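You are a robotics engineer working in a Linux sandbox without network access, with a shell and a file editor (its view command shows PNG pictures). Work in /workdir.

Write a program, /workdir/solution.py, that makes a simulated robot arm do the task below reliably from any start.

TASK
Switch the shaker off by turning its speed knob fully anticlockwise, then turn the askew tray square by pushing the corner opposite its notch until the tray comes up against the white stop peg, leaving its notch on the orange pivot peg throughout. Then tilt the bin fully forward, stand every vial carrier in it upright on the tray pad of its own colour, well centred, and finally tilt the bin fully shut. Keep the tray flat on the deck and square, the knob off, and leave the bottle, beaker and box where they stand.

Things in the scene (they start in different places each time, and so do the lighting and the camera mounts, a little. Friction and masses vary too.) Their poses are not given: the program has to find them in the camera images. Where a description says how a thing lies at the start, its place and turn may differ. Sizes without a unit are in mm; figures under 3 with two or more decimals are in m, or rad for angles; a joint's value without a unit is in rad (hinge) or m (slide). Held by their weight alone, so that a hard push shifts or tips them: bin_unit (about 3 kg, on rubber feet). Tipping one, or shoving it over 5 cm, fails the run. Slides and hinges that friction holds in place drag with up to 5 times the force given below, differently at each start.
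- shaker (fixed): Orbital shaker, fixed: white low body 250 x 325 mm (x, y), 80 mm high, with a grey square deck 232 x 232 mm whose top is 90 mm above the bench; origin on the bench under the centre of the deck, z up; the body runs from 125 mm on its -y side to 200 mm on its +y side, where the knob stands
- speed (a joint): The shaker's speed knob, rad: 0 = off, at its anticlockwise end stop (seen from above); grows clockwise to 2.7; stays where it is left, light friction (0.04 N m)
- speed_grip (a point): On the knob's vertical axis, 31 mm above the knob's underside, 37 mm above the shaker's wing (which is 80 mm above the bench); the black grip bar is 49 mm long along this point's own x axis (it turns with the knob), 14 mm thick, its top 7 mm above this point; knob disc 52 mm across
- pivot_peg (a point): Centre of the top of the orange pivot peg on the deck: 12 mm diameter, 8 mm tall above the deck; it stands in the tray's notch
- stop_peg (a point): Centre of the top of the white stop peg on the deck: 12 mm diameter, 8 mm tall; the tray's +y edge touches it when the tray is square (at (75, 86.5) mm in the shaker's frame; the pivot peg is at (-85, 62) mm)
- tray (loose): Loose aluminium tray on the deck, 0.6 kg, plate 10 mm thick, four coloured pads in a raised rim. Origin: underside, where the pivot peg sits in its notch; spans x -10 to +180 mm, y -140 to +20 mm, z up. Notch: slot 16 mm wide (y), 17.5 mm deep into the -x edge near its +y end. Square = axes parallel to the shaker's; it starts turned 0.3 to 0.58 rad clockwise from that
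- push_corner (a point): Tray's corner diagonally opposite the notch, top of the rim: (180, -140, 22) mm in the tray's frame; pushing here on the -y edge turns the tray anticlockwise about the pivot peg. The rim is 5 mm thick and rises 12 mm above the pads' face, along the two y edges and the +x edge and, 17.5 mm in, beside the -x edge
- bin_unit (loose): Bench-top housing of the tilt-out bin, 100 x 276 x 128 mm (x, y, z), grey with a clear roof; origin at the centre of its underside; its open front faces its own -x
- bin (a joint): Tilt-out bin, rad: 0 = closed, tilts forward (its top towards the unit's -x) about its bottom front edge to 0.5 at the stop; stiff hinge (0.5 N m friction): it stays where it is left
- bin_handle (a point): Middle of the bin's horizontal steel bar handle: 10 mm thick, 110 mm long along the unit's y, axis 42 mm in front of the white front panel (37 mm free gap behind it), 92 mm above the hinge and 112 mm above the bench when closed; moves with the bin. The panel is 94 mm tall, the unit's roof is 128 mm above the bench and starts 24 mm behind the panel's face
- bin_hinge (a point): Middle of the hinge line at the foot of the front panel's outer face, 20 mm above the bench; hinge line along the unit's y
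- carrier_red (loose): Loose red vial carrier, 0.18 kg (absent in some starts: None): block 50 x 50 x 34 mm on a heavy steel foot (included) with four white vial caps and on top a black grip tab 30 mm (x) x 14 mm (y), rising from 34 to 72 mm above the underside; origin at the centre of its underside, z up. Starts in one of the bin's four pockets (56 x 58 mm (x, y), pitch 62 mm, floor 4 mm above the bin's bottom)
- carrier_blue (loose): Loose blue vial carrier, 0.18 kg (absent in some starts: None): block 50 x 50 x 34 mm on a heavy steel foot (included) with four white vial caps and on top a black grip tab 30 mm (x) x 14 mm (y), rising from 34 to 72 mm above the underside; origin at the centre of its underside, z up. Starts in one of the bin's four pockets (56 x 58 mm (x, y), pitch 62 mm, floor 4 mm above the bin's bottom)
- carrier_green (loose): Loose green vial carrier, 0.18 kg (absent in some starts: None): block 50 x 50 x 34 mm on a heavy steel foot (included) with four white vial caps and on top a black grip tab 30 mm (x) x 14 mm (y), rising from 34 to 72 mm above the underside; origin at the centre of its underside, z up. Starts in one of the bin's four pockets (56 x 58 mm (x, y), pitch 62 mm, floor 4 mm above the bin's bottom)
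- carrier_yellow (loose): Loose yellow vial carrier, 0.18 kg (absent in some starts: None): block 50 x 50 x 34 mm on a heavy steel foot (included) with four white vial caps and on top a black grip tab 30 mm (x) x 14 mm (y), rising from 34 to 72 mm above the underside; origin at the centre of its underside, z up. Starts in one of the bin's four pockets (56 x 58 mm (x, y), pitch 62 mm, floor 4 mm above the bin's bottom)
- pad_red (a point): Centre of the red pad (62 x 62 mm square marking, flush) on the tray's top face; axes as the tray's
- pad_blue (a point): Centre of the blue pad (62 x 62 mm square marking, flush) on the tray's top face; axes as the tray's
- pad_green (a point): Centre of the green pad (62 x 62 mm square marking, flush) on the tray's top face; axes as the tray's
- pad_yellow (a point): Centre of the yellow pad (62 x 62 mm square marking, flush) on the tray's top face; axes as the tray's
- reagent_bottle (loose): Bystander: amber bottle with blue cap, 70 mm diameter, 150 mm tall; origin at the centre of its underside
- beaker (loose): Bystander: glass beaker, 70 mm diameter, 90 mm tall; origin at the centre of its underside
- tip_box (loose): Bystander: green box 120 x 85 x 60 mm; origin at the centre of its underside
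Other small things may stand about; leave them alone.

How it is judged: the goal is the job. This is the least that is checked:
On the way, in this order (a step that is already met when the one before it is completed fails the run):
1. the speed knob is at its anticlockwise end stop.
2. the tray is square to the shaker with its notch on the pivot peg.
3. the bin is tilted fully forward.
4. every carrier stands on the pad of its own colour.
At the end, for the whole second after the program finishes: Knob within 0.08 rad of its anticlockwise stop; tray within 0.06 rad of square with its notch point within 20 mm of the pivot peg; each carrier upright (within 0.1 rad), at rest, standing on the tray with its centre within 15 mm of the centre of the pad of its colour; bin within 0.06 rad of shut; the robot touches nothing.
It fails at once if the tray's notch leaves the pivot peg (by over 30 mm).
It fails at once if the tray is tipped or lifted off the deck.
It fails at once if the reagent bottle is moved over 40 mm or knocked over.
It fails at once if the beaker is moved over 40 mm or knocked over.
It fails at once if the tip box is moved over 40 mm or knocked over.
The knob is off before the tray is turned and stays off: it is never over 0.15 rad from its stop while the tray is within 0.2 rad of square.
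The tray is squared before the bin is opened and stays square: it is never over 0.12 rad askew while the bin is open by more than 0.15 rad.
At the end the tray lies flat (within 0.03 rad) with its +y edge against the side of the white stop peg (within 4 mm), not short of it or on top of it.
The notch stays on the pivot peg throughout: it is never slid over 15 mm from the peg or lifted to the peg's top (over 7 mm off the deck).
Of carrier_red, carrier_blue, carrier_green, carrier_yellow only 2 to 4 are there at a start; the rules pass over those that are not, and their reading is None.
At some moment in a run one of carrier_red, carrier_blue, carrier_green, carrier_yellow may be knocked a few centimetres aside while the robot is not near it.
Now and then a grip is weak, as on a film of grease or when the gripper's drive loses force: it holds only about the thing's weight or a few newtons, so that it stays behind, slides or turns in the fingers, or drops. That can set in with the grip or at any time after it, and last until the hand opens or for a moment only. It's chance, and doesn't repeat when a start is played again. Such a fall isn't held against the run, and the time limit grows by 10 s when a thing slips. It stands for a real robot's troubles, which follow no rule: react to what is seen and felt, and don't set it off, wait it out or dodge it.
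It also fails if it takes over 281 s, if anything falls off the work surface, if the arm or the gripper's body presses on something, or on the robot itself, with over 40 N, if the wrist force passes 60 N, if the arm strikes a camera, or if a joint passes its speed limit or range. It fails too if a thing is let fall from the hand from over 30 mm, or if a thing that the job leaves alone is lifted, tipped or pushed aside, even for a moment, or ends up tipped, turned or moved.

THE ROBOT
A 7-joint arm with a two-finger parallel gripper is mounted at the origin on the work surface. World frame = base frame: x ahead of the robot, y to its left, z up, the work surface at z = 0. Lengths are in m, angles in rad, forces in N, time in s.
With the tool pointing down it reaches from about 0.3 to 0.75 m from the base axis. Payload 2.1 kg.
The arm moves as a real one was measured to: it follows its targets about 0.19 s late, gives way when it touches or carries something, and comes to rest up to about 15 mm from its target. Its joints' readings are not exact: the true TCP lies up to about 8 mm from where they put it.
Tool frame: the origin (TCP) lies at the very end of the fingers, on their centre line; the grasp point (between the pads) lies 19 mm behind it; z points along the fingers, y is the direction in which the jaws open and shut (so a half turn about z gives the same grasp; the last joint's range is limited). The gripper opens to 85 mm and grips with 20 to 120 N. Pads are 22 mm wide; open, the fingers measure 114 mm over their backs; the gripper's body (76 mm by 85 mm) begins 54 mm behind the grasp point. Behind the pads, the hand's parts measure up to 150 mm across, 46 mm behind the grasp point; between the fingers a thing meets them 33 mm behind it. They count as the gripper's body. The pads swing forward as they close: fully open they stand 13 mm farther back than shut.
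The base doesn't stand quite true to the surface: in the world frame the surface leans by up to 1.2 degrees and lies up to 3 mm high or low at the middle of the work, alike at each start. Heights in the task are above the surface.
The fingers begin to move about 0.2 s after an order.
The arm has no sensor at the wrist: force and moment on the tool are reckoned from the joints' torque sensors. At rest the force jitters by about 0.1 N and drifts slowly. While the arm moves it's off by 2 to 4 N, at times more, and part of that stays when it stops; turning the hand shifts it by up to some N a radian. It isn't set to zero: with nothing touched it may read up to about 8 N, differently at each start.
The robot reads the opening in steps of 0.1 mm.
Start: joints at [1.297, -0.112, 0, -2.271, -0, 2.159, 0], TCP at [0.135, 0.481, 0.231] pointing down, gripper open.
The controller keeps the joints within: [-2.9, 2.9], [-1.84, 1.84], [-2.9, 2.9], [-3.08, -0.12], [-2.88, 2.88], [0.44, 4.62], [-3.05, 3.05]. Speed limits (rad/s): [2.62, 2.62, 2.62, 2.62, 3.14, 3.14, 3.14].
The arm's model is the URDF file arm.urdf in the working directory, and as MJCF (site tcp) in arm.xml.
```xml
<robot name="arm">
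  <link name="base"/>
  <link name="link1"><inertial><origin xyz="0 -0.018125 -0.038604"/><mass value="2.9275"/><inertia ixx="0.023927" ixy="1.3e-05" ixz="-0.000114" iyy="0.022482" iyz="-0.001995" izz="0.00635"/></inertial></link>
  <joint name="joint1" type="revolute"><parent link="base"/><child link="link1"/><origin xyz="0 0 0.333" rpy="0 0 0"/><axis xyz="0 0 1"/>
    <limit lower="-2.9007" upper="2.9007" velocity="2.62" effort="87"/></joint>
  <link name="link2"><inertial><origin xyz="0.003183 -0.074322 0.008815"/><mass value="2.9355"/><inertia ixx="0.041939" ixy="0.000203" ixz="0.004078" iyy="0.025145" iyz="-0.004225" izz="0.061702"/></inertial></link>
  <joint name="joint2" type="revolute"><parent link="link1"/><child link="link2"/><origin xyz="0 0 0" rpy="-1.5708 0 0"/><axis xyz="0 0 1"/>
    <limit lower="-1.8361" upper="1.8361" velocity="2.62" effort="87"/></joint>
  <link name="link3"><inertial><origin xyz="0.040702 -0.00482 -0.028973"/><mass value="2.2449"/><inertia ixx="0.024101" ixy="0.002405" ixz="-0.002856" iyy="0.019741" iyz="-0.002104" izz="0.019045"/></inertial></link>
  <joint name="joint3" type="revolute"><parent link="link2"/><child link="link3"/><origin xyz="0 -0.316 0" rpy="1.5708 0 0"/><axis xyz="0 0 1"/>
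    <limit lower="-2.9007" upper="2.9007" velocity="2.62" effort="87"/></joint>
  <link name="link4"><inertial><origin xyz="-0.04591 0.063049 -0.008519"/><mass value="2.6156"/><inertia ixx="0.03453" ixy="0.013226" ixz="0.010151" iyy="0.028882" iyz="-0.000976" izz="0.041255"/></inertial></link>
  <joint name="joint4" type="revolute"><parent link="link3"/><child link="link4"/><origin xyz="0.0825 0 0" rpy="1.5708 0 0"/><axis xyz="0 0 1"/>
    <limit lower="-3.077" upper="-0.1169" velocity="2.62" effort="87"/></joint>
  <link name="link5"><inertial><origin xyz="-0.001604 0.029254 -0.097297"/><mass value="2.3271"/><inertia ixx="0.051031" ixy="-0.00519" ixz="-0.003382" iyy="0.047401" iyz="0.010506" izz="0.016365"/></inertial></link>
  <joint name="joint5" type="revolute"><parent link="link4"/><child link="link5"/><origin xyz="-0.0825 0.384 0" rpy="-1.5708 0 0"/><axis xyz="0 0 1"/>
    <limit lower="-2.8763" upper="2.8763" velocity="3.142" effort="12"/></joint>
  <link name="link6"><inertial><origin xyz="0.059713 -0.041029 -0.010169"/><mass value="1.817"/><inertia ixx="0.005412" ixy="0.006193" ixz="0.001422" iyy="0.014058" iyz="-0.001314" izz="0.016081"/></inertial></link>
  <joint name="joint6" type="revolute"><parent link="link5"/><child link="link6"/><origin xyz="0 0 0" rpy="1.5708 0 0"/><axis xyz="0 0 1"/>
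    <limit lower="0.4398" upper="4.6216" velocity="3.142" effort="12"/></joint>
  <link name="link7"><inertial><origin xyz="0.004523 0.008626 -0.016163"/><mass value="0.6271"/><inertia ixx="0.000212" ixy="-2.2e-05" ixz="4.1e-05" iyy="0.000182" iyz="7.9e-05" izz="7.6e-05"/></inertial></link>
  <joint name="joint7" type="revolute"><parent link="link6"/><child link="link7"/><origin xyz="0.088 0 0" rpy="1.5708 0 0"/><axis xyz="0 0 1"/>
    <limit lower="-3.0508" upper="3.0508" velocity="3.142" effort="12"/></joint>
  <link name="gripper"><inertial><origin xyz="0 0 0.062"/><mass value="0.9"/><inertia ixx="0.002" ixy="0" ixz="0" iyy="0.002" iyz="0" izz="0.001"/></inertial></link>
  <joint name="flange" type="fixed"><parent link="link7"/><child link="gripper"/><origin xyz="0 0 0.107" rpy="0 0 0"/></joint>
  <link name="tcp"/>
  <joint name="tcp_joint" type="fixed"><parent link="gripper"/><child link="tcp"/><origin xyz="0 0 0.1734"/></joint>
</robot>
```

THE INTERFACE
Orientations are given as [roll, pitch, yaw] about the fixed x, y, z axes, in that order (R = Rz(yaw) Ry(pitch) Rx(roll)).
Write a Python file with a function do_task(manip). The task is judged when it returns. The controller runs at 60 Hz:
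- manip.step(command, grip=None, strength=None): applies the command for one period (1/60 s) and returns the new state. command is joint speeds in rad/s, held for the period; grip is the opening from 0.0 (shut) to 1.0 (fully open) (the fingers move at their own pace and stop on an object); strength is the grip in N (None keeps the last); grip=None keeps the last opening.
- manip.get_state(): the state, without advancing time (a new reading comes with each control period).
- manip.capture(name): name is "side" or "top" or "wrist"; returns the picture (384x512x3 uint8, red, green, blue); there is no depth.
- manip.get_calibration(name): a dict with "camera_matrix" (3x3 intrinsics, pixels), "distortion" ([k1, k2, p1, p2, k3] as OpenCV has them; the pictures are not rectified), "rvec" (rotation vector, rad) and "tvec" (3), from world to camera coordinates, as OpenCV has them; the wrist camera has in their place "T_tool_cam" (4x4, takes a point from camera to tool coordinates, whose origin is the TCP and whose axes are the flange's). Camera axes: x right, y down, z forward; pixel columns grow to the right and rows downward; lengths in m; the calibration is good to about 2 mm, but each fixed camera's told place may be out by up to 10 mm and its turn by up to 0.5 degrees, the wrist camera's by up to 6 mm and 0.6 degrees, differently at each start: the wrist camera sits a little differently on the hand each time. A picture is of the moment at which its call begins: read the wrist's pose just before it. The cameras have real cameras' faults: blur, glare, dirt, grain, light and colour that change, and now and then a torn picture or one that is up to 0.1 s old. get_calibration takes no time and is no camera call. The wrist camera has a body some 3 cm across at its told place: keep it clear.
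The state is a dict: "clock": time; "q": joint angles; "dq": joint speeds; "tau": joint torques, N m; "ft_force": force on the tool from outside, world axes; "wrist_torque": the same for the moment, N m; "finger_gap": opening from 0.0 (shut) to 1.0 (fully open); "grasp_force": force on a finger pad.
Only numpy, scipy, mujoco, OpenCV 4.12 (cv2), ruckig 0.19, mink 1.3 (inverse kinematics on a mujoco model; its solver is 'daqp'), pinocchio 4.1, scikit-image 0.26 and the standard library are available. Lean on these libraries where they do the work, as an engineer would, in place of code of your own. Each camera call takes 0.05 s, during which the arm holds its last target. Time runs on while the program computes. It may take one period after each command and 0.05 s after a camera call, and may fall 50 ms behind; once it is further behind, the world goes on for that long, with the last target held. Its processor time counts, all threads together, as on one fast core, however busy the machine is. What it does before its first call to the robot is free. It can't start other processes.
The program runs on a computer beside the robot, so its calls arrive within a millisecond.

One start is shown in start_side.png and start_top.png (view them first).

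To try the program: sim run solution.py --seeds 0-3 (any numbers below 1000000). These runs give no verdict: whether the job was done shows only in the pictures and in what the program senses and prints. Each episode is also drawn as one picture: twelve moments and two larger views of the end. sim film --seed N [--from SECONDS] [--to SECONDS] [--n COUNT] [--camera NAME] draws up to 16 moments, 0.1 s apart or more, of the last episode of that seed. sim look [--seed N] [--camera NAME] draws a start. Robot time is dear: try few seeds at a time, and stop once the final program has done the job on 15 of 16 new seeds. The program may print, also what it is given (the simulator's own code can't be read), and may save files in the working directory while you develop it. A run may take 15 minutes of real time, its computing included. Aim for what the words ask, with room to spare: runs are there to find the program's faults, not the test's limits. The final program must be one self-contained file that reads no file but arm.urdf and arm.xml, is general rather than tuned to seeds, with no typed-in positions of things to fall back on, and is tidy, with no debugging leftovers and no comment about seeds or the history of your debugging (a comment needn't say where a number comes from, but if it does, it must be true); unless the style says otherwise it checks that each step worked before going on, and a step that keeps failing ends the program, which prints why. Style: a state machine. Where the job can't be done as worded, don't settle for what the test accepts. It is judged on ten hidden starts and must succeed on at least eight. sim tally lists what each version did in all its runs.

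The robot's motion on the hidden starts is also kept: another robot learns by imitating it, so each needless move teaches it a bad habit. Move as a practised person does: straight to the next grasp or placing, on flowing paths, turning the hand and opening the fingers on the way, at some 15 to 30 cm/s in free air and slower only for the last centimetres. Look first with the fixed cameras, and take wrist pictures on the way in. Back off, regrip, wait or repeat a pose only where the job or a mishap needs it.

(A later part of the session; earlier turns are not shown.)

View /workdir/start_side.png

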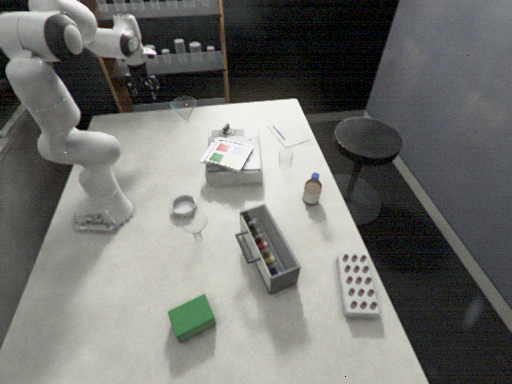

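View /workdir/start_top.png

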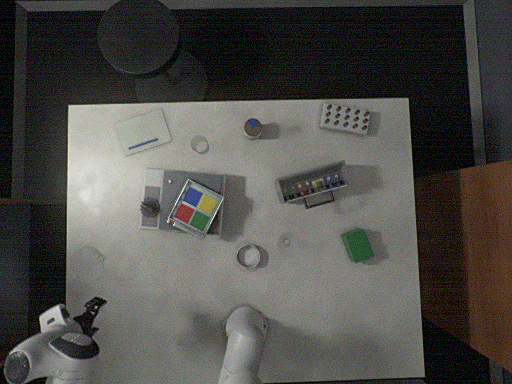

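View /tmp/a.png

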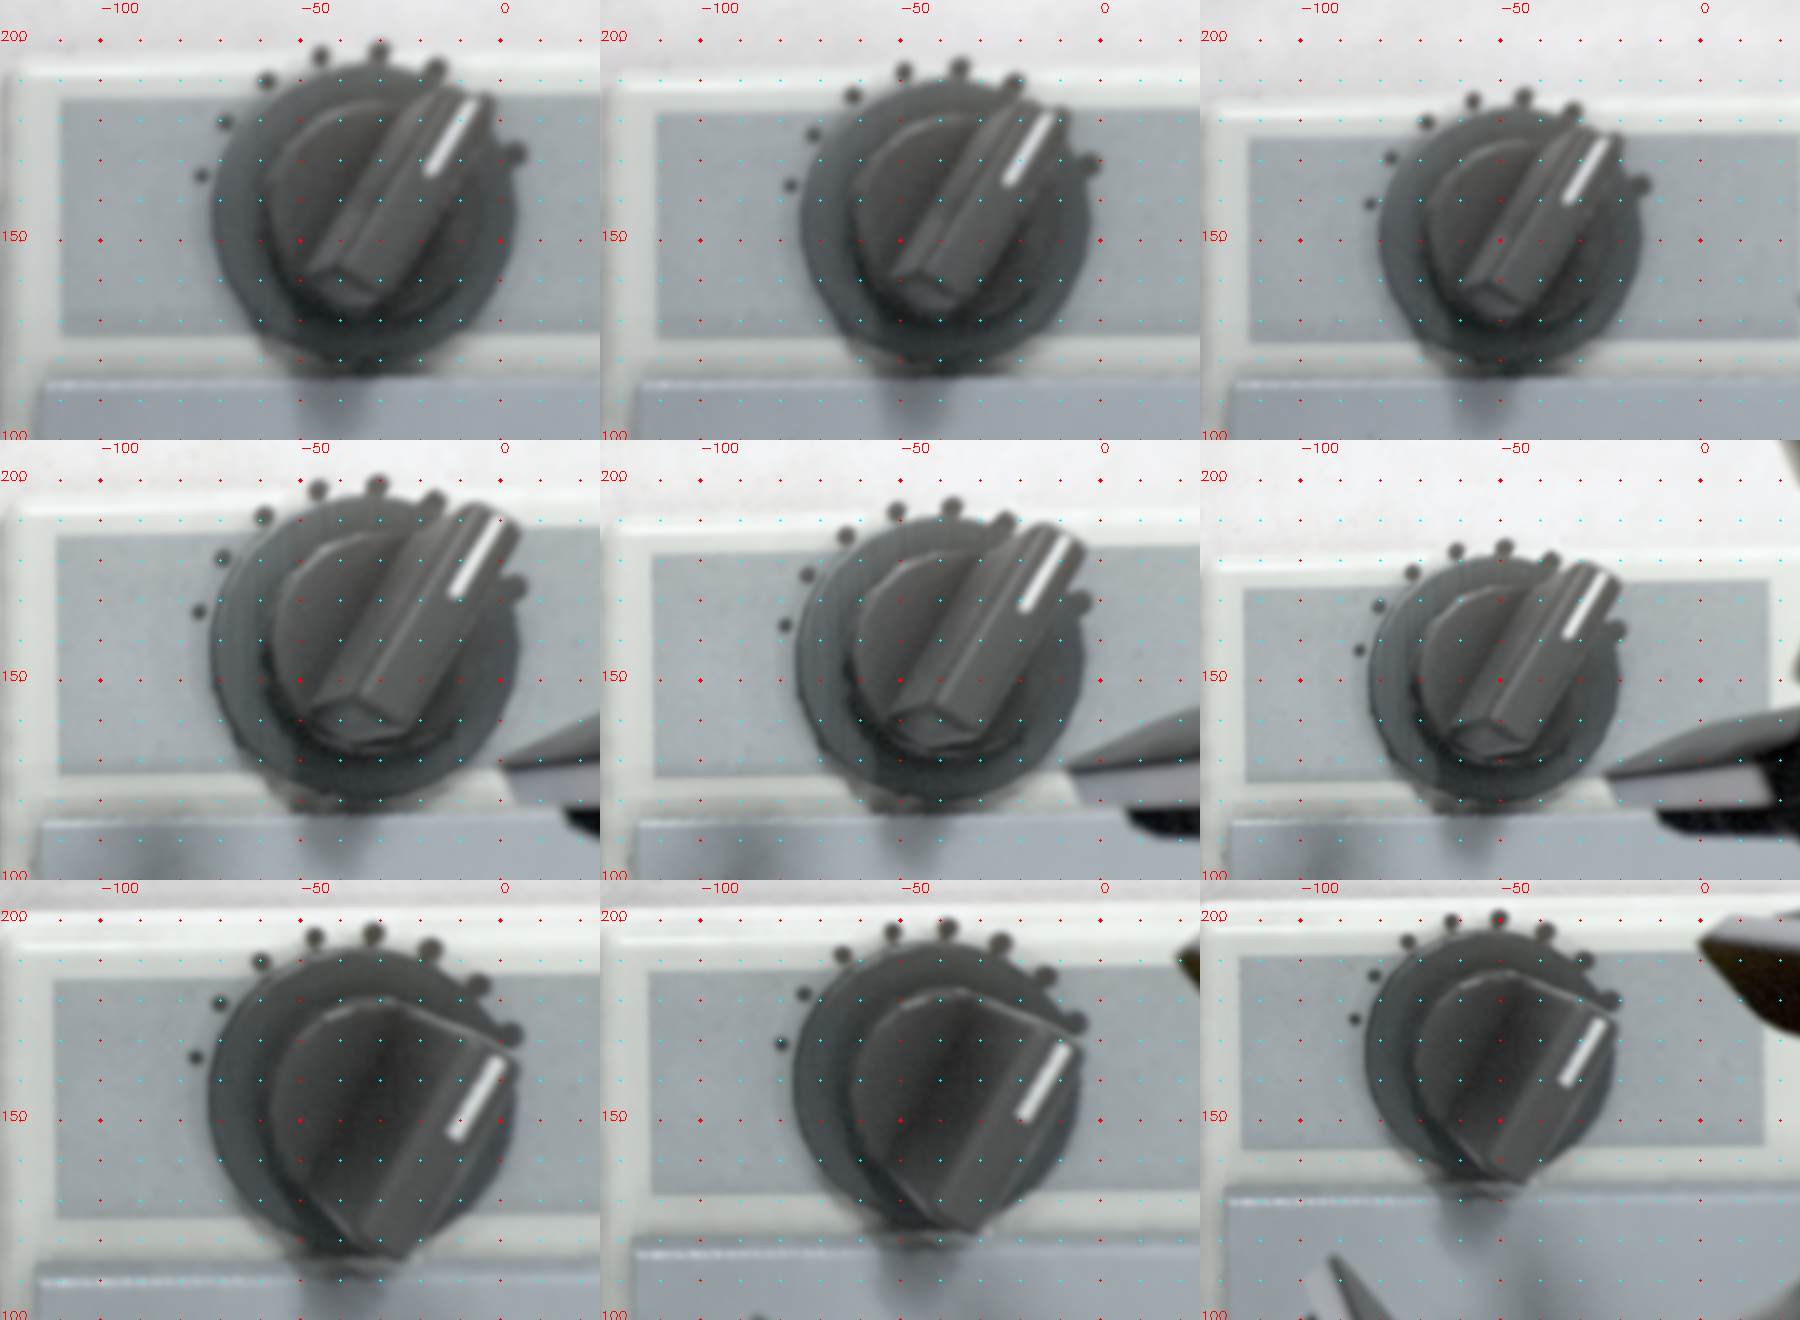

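```bash
cd /workdir; cat > /tmp/t.py <<'E'
import sys; sys.path.insert(0,'dev')
from show import *
o=[]
for s in range(24):
    d=pickle.load(open(f'data/start_{s}.pkl','rb')); pic=Camera(Fake(d),'top').shoot(count=2)
    h0=search_bin(pic); h,q=fit_flat(pic,h0,BIN); print(s,h0[:2,3],round(yaw_of(h0),2),h[:2,3],round(yaw_of(h),2),q)
    if s in (1,5,0,4): o+=[show(pic,moved(x,BIN),(230,140,350,230),6) for x in (h0,h)]
grid(o,2)
E
python /tmp/t.py
```

View /tmp/a.png

```text
0 [ 0.514 -0.231] 0.14 [ 0.515 -0.232] 0.17 0.9375
1 [ 0.618 -0.194] -0.42 [ 0.616 -0.193] -0.38 0.3712372829948663
2 [ 0.576 -0.147] 0.22 [ 0.576 -0.147] 0.23 0.9764258004802313
3 [ 0.543 -0.335] -0.18 [ 0.543 -0.334] -0.14 0.8872267865397866
4 [ 0.579 -0.119] -0.26 [ 0.578 -0.118] -0.24 0.9565449309136698
5 [ 0.631 -0.051] 0.06 [ 0.628 -0.046] 0.05 0.27732428673835946
6 [ 0.592 -0.21 ] 0.14 [ 0.593 -0.21 ] 0.16 0.9458753816309845
7 [ 0.543 -0.212] -0.58 [ 0.542 -0.212] -0.59 0.9781422593396858
8 [ 0.558 -0.254] -0.26 [ 0.556 -0.253] -0.23 0.9624246266332861
9 [ 0.495 -0.167] -0.18 [ 0.496 -0.165] -0.17 0.9087207138365826
10 [ 0.614 -0.212] -0.34 [ 0.615 -0.211] -0.32 0.9895833333333334
11 [ 0.56  -0.191] -0.34 [ 0.56  -0.192] -0.38 0.9537941994630076
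12 [ 0.6   -0.269] -0.18 [ 0.598 -0.267] -0.16 0.510006175347122
13 [ 0.621 -0.191] -0.58 [ 0.622 -0.19 ] -0.54 0.9876168606561366
14 [ 0.511 -0.31 ] -0.02 [ 0.512 -0.311] -0.05 0.930012909247688
15 [ 0.533 -0.263] -0.34 [ 0.531 -0.264] -0.35 0.9543790294120992
16 [ 0.64  -0.138] 0.06 [ 0.638 -0.141] 0.04 0.37335971255741635
17 [ 0.58 -0.25] -0.02 [ 0.581 -0.251] -0.02 0.9397422504503924
18 [ 0.466 -0.19 ] -0.1 [ 0.465 -0.189] -0.09 0.8687735369725939
19 [ 0.615 -0.251] -0.58 [ 0.614 -0.252] -0.64 0.9779234203203001
20 [ 0.528 -0.323] -0.58 [ 0.529 -0.324] -0.61 0.9751661747439959
21 [ 0.479 -0.359] -0.5 [ 0.478 -0.36 ] -0.53 0.9188412806306646
22 [ 0.616 -0.134] 0.38 [ 0.618 -0.136] 0.36 0.955176972706855
23 [ 0.529 -0.274] -0.02 [ 0.528 -0.273] 0.01 0.8776285665249065
```

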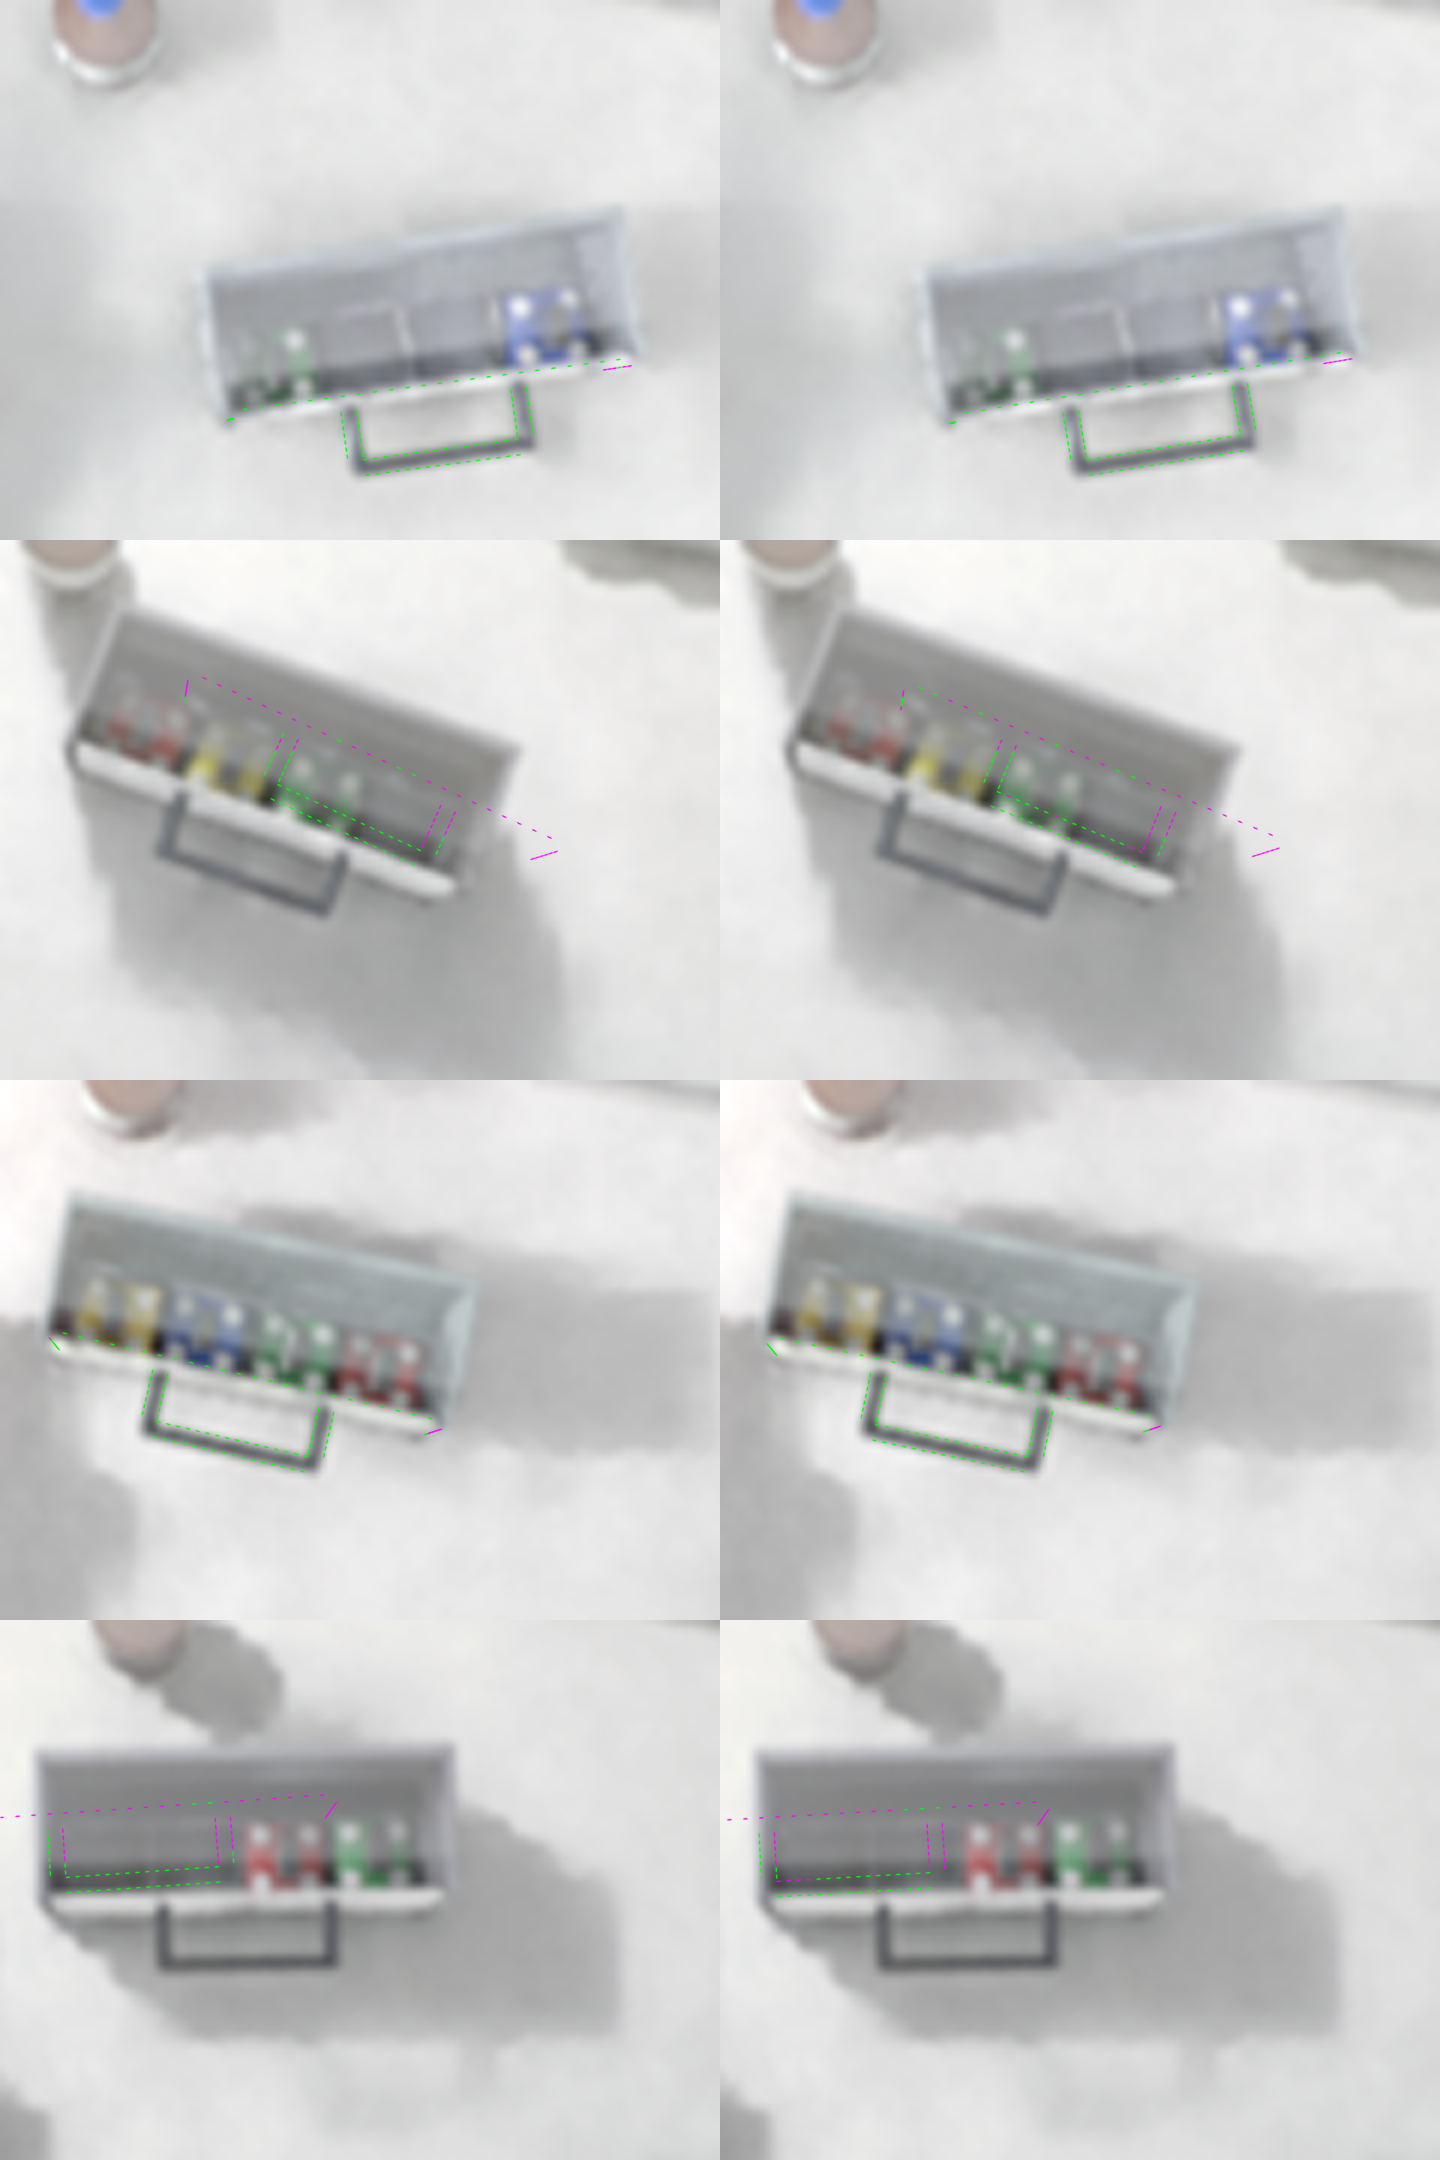

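```bash
cd /workdir; python - <<'E'
s=open('solution.py').read()
a=s.index("        _, top, _, (i, j) = cv2.minMaxLoc(cv2.filter2D");b=s.index("def fit_flat")
s=s[:a]+'''        score = cv2.filter2D(plan, -1, beside / beside.sum() - on / on.sum())
        for _ in range(5):
            i, j = cv2.minMaxLoc(score)[3]
            cv2.circle(score, (i, j), 8, 0, -1)
            found.append(corner @ frame((i * cell, j * cell, 0), yaw) @ np.linalg.inv(HANDLE))
    return best_of(pic, lambda hinge: moved(hinge, BIN), found, 1.0)


'''+s[b:]
open('solution.py','w').write(s)
E
python dev/tsurvey.py
```

View /tmp/a.png

```text
0 [0.83  0.996 0.938 0.965 1.   ] 0.26 s [0.522 0.219] -0.157 askew 0.374 [ 0.515 -0.232] 0.17 1.4707933804021451
1 [1.    1.    0.988 0.987 0.497] 0.27 s [0.503 0.267] 0.119 askew 0.452 [ 0.583 -0.126] -0.34 1.6114547850657421
2 [0.864 1.    0.979 0.949 0.369] 0.25 s [0.501 0.223] -0.134 askew 0.554 [ 0.576 -0.147] 0.23 None
3 [0.844 1.    0.89  0.987 0.597] 0.26 s [0.484 0.209] 0.013 askew 0.527 [ 0.543 -0.334] -0.14 1.4881601720231723
4 [0.91  1.    0.957 0.921 0.076] 0.25 s [0.533 0.232] -0.140 askew 0.525 [ 0.578 -0.118] -0.24 None
5 [0.932 1.    0.969 0.987 0.479] 0.24 s [0.53  0.247] -0.083 askew 0.558 [ 0.576 -0.122] -0.00 1.0117099848578155
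6 [0.938 1.    0.947 1.    0.586] 0.27 s [0.509 0.218] -0.048 askew 0.478 [ 0.593 -0.21 ] 0.16 1.4691500088537852
7 [0.92  1.    0.98  0.91  0.523] 0.24 s [0.515 0.251] -0.085 askew 0.344 [ 0.542 -0.212] -0.59 1.6215779393481682
8 [0.832 1.    0.963 0.953 0.639] 0.26 s [0.499 0.255] 0.076 askew 0.466 [ 0.556 -0.253] -0.23 0.9937779501044457
9 [0.989 1.    0.911 0.965 0.413] 0.25 s [0.541 0.223] 0.068 askew 0.313 [ 0.496 -0.165] -0.17 0.945604472258244
10 [0.873 1.    0.99  0.962 0.493] 0.26 s [0.533 0.216] -0.119 askew 0.335 [ 0.615 -0.211] -0.32 1.0212470568549306
11 [0.966 1.    0.959 0.796 0.296] 0.27 s [0.476 0.23 ] -0.153 askew 0.531 [ 0.56  -0.192] -0.38 None
12 [1.    1.    0.925 0.982 0.58 ] 0.23 s [0.495 0.265] -0.105 askew 0.544 [ 0.538 -0.331] -0.08 1.8616782876099562
13 [0.989 1.    0.988 0.952 0.595] 0.26 s [0.541 0.262] -0.081 askew 0.575 [ 0.622 -0.19 ] -0.54 1.8086778335614293
14 [1.    1.    0.931 0.987 0.632] 0.25 s [0.528 0.231] 0.103 askew 0.370 [ 0.512 -0.311] -0.05 1.542857875769714
15 [0.989 1.    0.952 1.    0.774] 0.26 s [0.521 0.253] -0.147 askew 0.475 [ 0.531 -0.264] -0.35 1.5256033423933208
16 [0.989 1.    0.951 0.987 0.475] 0.26 s [0.506 0.219] -0.055 askew 0.334 [ 0.586 -0.208] 0.04 0.9374327035047139
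17 [0.875 1.    0.939 0.974 0.481] 0.24 s [0.52  0.217] -0.053 askew 0.400 [ 0.581 -0.251] -0.02 1.4818177074234646
18 [0.907 1.    0.869 1.    0.722] 0.25 s [0.507 0.245] -0.141 askew 0.407 [ 0.465 -0.189] -0.09 1.5744535246994833
19 [0.898 1.    0.978 0.895 0.046] 0.26 s [0.51  0.264] -0.134 askew 0.423 [ 0.614 -0.252] -0.64 None
20 [0.923 1.    0.975 0.949 0.497] 0.24 s [0.495 0.223] 0.004 askew 0.296 [ 0.529 -0.324] -0.61 1.4936664754501696
21 [0.989 1.    0.918 0.808 0.222] 0.25 s [0.537 0.249] -0.130 askew 0.541 [ 0.478 -0.36 ] -0.53 None
22 [0.966 1.    0.958 0.949 0.4  ] 0.26 s [0.497 0.211] 0.031 askew 0.340 [ 0.618 -0.136] 0.36 0.9551884387535516
23 [0.92  0.996 0.878 0.816 0.478] 0.24 s [0.525 0.234] -0.133 askew 0.511 [ 0.528 -0.273] 0.01 1.386964562724429
```

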